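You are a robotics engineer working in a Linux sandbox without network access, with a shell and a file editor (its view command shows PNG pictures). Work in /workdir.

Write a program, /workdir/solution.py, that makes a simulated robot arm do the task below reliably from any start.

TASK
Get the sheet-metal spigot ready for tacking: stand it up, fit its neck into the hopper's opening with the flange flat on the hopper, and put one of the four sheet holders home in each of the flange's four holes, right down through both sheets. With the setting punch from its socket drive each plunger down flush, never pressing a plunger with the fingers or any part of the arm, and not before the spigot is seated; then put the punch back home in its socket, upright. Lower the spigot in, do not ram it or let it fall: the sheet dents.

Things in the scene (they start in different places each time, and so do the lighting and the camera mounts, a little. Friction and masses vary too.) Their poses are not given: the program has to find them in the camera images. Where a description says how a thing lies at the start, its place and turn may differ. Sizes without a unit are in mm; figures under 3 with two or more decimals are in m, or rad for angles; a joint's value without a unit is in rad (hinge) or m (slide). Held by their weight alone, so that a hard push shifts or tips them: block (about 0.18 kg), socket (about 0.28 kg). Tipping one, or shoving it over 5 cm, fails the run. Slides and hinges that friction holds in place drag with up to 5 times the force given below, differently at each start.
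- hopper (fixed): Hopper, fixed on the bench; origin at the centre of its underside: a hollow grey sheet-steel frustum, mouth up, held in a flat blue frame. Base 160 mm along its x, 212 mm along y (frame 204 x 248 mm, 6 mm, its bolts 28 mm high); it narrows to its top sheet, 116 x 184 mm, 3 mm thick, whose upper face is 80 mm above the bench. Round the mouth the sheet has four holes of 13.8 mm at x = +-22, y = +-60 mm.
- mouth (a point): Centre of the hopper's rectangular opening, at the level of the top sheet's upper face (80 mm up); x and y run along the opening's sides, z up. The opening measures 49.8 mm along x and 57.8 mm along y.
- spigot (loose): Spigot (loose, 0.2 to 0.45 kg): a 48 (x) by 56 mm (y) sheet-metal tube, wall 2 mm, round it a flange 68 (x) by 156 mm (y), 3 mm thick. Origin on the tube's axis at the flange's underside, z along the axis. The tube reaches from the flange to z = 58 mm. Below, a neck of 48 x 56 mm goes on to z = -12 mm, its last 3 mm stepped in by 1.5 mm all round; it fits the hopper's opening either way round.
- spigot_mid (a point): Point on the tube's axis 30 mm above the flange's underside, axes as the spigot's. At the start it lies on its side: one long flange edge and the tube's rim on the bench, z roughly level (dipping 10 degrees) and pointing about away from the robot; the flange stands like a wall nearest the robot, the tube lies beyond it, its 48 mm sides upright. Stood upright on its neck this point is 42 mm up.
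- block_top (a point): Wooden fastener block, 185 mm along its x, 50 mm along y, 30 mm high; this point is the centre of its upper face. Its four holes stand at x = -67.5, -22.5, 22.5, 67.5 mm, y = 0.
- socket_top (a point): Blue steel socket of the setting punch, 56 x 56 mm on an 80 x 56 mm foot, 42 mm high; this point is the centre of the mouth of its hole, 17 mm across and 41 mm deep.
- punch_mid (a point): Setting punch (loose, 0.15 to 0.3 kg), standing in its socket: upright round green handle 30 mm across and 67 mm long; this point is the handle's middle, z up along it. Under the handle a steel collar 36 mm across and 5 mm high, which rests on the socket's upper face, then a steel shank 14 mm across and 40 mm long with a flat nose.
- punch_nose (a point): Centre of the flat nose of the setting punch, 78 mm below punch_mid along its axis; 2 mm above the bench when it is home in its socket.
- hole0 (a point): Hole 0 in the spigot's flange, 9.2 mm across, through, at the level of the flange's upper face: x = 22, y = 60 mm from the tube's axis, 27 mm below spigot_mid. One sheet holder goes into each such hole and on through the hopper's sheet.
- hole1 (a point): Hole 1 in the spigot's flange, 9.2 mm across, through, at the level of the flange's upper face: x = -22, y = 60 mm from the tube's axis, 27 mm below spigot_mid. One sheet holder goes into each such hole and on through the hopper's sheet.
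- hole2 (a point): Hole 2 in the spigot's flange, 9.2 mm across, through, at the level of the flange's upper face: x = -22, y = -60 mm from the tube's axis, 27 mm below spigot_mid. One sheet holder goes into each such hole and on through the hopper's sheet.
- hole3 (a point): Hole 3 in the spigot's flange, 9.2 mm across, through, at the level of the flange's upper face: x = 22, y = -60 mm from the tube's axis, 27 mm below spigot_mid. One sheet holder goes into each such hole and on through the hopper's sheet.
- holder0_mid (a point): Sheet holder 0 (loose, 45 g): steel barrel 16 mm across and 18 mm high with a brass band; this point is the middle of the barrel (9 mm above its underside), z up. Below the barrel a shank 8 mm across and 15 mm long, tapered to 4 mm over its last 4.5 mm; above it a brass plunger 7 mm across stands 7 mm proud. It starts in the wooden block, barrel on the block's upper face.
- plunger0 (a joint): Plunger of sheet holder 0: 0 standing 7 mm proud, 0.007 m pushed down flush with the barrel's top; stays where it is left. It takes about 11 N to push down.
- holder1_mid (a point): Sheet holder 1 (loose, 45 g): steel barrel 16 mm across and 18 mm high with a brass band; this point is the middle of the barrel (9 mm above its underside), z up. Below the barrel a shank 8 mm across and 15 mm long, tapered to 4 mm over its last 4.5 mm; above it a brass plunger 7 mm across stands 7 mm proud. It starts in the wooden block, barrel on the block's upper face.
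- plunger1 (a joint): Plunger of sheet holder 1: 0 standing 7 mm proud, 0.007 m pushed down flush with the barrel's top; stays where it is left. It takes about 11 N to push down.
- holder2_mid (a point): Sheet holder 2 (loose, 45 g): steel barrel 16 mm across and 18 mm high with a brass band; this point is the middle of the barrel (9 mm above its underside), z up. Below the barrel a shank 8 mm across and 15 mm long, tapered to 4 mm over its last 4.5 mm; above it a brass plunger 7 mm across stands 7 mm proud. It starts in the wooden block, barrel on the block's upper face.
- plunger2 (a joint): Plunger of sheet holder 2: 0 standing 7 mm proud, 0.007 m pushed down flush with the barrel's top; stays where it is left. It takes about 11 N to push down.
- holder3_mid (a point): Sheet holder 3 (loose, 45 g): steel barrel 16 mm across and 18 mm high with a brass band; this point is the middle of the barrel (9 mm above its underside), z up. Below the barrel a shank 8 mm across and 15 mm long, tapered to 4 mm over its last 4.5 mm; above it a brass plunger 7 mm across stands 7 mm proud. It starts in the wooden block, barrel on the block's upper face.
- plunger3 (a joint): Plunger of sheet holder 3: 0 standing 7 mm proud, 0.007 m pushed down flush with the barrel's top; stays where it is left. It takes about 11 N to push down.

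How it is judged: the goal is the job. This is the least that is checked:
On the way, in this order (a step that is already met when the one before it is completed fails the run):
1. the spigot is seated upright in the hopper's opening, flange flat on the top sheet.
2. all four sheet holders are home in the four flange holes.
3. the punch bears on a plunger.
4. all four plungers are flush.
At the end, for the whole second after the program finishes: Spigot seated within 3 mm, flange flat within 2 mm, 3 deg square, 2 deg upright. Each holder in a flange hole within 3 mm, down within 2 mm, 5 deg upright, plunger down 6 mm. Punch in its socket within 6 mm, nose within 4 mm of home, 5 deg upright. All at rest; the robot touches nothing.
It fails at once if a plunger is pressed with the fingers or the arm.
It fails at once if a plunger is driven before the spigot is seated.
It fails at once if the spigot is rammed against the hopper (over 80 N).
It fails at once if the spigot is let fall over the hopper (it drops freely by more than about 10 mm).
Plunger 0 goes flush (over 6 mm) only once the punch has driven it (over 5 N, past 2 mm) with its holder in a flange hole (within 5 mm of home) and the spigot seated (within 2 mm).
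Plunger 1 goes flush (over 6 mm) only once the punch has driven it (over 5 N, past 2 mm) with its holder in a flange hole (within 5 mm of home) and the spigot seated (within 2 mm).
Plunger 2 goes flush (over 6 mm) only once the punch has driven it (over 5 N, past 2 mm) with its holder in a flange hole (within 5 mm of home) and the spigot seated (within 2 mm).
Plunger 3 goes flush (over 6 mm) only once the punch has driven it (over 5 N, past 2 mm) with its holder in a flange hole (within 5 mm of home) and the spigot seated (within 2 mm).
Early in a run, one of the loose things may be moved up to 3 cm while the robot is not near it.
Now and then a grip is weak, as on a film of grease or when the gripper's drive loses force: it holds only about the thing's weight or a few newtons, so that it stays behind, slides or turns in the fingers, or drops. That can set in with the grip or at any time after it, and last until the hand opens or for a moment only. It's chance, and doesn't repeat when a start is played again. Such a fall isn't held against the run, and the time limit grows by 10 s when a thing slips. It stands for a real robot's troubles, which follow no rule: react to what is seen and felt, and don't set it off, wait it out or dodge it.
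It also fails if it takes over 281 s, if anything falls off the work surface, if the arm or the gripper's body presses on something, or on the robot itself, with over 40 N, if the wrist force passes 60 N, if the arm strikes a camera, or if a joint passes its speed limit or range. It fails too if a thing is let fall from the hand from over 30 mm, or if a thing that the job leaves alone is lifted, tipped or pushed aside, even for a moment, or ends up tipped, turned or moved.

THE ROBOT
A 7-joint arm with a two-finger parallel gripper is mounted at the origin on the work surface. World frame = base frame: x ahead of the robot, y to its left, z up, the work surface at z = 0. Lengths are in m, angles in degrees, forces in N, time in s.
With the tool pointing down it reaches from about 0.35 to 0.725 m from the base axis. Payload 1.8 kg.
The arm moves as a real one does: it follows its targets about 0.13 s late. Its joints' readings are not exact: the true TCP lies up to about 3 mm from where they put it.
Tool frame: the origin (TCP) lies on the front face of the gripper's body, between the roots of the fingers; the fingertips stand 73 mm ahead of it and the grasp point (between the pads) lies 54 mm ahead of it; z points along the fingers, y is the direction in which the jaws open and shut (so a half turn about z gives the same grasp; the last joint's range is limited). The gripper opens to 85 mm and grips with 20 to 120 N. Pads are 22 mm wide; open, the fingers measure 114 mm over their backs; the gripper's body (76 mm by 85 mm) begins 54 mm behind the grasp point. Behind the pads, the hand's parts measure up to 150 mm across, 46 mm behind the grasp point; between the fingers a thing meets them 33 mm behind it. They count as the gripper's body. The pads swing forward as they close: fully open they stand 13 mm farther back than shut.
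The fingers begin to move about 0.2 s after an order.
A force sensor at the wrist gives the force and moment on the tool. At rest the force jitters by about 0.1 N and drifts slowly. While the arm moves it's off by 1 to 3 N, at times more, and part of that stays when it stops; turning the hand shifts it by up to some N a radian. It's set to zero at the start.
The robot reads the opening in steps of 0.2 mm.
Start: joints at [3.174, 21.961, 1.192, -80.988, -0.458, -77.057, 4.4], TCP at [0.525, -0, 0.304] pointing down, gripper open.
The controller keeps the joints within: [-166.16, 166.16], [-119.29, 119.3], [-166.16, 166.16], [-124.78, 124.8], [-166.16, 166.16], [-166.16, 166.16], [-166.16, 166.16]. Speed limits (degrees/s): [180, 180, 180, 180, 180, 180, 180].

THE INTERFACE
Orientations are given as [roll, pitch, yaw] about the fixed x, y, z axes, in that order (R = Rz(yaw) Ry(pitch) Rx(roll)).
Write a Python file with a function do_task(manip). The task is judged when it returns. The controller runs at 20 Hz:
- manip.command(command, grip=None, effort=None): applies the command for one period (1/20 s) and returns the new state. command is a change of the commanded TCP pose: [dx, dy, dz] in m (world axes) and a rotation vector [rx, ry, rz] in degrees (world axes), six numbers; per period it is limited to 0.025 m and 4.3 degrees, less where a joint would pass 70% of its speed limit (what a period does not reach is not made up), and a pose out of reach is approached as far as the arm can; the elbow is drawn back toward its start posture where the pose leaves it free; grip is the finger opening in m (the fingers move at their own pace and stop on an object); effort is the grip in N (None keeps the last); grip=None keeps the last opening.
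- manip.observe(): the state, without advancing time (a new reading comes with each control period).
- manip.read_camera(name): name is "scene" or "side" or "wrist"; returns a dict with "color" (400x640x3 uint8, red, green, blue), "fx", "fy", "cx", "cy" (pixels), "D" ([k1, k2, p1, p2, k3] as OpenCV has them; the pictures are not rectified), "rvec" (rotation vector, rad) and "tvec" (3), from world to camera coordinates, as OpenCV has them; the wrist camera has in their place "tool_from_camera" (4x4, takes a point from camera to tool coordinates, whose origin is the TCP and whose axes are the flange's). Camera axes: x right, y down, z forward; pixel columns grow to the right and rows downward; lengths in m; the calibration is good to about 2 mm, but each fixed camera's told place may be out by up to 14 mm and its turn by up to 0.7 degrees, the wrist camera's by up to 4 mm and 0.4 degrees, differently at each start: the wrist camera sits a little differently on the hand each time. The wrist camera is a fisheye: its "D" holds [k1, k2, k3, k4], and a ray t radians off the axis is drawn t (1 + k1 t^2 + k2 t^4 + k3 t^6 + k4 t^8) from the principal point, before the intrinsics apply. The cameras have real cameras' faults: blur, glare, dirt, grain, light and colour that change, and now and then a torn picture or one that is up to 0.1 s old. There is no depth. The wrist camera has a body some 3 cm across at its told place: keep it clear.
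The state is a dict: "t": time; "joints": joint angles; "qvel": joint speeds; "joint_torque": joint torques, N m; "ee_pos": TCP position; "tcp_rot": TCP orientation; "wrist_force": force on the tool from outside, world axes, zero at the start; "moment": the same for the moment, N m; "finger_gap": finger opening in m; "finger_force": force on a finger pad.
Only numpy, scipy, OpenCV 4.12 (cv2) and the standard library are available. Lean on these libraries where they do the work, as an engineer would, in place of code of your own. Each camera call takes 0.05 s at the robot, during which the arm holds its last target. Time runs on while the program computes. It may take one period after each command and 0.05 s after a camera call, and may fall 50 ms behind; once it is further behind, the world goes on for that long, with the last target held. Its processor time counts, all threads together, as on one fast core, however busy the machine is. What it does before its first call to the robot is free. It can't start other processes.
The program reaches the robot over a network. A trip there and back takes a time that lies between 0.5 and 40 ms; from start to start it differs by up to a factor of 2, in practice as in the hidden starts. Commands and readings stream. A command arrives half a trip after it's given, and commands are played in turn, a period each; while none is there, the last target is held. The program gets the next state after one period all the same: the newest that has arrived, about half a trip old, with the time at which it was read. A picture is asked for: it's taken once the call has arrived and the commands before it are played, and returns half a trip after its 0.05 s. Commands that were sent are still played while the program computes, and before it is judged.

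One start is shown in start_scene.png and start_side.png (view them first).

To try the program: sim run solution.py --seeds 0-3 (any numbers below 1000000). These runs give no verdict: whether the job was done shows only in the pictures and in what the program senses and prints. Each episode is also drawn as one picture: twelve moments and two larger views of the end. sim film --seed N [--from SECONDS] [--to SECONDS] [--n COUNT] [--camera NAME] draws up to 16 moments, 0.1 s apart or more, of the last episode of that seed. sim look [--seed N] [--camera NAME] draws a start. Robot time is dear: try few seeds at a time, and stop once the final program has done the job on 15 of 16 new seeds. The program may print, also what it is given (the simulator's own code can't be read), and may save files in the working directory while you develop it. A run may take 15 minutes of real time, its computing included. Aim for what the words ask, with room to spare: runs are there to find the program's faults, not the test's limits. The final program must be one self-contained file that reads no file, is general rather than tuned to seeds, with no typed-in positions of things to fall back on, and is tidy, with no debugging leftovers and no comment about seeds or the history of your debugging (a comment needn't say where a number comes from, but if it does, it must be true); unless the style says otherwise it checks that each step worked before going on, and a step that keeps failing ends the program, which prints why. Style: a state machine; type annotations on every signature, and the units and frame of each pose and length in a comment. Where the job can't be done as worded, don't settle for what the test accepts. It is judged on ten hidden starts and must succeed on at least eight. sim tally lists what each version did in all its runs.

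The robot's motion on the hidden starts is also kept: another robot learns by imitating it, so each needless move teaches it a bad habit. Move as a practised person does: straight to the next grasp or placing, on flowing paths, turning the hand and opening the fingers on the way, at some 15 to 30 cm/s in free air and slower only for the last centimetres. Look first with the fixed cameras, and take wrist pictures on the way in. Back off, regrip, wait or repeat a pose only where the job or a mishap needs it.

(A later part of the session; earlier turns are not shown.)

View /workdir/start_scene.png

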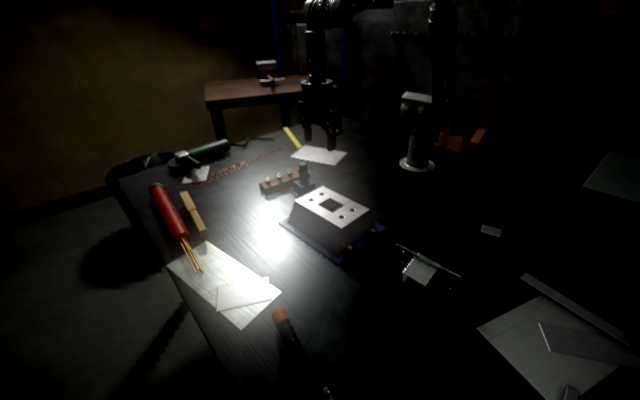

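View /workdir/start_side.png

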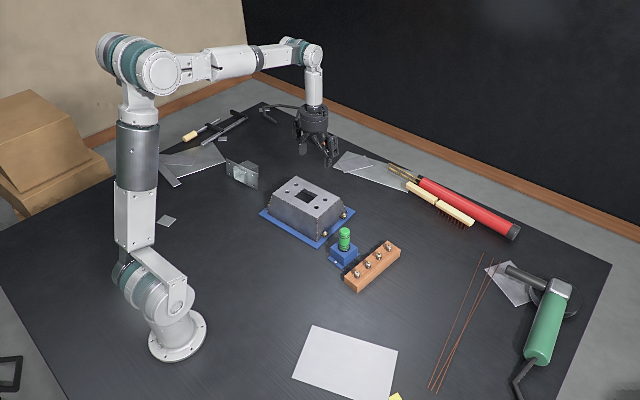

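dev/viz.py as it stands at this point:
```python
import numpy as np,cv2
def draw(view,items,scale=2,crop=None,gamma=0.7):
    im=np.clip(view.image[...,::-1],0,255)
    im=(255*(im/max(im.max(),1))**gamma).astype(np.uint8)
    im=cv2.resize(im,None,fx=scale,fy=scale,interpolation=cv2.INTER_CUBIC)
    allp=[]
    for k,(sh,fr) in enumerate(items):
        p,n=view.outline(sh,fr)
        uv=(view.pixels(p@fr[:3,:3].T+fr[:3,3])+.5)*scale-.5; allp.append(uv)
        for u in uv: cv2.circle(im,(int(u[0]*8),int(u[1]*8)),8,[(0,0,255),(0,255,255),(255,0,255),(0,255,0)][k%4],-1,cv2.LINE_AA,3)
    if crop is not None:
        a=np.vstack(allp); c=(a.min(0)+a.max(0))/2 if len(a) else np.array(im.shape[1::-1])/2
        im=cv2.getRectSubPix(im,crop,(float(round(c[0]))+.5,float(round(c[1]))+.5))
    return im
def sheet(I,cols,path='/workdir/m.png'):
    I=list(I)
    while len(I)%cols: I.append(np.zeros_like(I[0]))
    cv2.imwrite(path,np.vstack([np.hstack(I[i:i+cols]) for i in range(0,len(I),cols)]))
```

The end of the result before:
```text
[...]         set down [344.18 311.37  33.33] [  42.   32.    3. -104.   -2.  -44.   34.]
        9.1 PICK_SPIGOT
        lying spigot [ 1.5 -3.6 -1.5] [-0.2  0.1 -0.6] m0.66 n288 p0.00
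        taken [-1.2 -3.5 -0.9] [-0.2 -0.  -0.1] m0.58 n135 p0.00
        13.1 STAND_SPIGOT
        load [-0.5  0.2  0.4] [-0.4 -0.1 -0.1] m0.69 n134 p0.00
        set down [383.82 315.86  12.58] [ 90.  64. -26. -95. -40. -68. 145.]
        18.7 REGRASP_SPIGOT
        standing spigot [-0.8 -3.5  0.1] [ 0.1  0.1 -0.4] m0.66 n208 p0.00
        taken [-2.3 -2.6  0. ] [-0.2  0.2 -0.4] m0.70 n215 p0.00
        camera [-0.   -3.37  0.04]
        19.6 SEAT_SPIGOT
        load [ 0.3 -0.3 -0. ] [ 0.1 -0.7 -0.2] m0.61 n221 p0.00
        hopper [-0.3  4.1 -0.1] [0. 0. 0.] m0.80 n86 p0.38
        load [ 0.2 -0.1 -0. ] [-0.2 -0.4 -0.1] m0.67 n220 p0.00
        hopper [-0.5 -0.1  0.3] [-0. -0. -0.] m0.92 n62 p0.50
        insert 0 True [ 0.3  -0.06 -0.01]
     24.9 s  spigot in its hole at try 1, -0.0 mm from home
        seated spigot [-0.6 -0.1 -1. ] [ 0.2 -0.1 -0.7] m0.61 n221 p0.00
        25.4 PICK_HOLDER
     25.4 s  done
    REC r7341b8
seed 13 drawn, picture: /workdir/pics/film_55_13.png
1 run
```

```bash
cd /workdir; cat > dev/val.sh <<'E'
cd /workdir; sim run solution.py --seeds $1 > dev/val_out.txt; cat dev/val_out.txt >> dev/val_all.txt; cut -c1-200 dev/val_out.txt | grep -v "printed:\|drawn"
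python3 - <<'P'
import re,cv2,numpy as np
I=[]
for s,p in re.findall(r'seed (\d+) drawn, picture: (\S+)',open('/workdir/dev/val_out.txt').read()):
    im=cv2.imread(p)[675:]; w=cv2.resize(im[:,:600],(480,360)); z=cv2.resize(im[110:350,820:1120],(750,600),interpolation=cv2.INTER_CUBIC)
    w=np.vstack([w,np.zeros((240,480,3),np.uint8)])[:,110:360]; cv2.putText(z,s,(10,30),0,1,(0,255,0),2); I.append(np.hstack([w,z]))
while len(I)%2: I.append(0*I[0])
cv2.imwrite('/workdir/m.png',np.vstack([np.hstack(I[i:i+2]) for i in range(0,len(I),2)]))
P
E
bash dev/val.sh 100-103
```

View /workdir/m.png

```text
seed 100: ran (77.07 s, 2.44 s of it while the program computed)
  peaks (forces smoothed over 0.04 s; joint_speed as a share of its limit): {'wrist_N': 23.66, 'joint_speed': 0.56}
      8.5 s  the spigot has moved 6 mm in the fingers
     17.8 s  spigot in its hole at try 1, +0.1 mm from home
     27.1 s  holder in its hole at try 1, +0.0 mm from home
     35.5 s  holder in its hole at try 1, +0.0 mm from home
     42.9 s  the holder has moved 8 mm in the fingers
     45.1 s  holder in its hole at try 1, +0.4 mm from home
     54.5 s  holder in its hole at try 1, +0.1 mm from home
     62.3 s  plunger stopped after 7.2 mm, -0.3 mm from flush
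     64.8 s  plunger stopped after 7.2 mm, -0.2 mm from flush
     67.7 s  plunger stopped after 7.3 mm, -0.4 mm from flush
     70.3 s  plunger stopped after 7.3 mm, -0.5 mm from flush
     74.7 s  punch in its hole at try 1, -0.1 mm from home
     75.8 s  done
seed 101: ran (79.67 s, 2.31 s of it while the program computed)
  peaks (forces smoothed over 0.04 s; joint_speed as a share of its limit): {'wrist_N': 23.14, 'joint_speed': 0.72}
      5.1 s  STAND_SPIGOT: the grip has gone weak
     18.5 s  spigot in its hole at try 1, -0.4 mm from home
     28.2 s  holder in its hole at try 1, -0.2 mm from home
     32.7 s  SET_HOLDER: the grip has gone weak
     38.0 s  holder in its hole at try 1, -0.5 mm from home
     47.1 s  holder in its hole at try 1, -0.2 mm from home
     56.5 s  holder in its hole at try 1, -0.2 mm from home
     64.4 s  plunger stopped after 7.2 mm, -0.4 mm from flush
     67.0 s  plunger stopped after 7.3 mm, -0.4 mm from flush
     70.1 s  plunger stopped after 7.3 mm, -0.2 mm from flush
     72.7 s  plunger stopped after 7.2 mm, -0.4 mm from flush
     77.3 s  punch in its hole at try 1, -0.1 mm from home
     78.3 s  done
seed 102: ran (74.05 s, 2.39 s of it while the program computed)
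  peaks (forces smoothed over 0.04 s; joint_speed as a share of its limit): {'wrist_N': 23.59, 'joint_speed': 0.62}
     14.6 s  the spigot has moved 3 mm in the fingers
     16.8 s  spigot in its hole at try 1, -0.2 mm from home
     25.5 s  holder in its hole at try 1, -0.1 mm from home
     29.4 s  SET_HOLDER: the grip has gone weak
     34.0 s  holder in its hole at try 1, -0.3 mm from home
     41.8 s  holder in its hole at try 1, +0.0 mm from home
     49.9 s  holder in its hole at try 1, +0.0 mm from home
     58.5 s  plunger stopped after 7.3 mm, -0.1 mm from flush
     61.0 s  plunger stopped after 7.3 mm, +0.0 mm from flush
     63.9 s  plunger stopped after 7.2 mm, +0.1 mm from flush
     66.5 s  plunger stopped after 7.2 mm, -0.0 mm from flush
     71.7 s  punch in its hole at try 1, -0.0 mm from home
     72.7 s  done
seed 103: ran (72.68 s, 2.24 s of it while the program computed)
  peaks (forces smoothed over 0.04 s; joint_speed as a share of its limit): {'wrist_N': 24.08, 'joint_speed': 0.5}
     16.4 s  spigot in its hole at try 1, +0.1 mm from home
     25.4 s  holder in its hole at try 1, -0.3 mm from home
     33.2 s  holder in its hole at try 1, -0.2 mm from home
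     41.2 s  holder in its hole at try 1, -0.1 mm from home
     49.2 s  holder in its hole at try 1, -0.1 mm from home
     57.6 s  plunger stopped after 7.3 mm, -0.3 mm from flush
     60.1 s  plunger stopped after 7.3 mm, -0.1 mm from flush
     63.0 s  plunger stopped after 7.2 mm, -0.1 mm from flush
     65.6 s  plunger stopped after 7.2 mm, -0.1 mm from flush
     70.3 s  punch in its hole at try 1, -0.1 mm from home
     71.4 s  done
4 run
```

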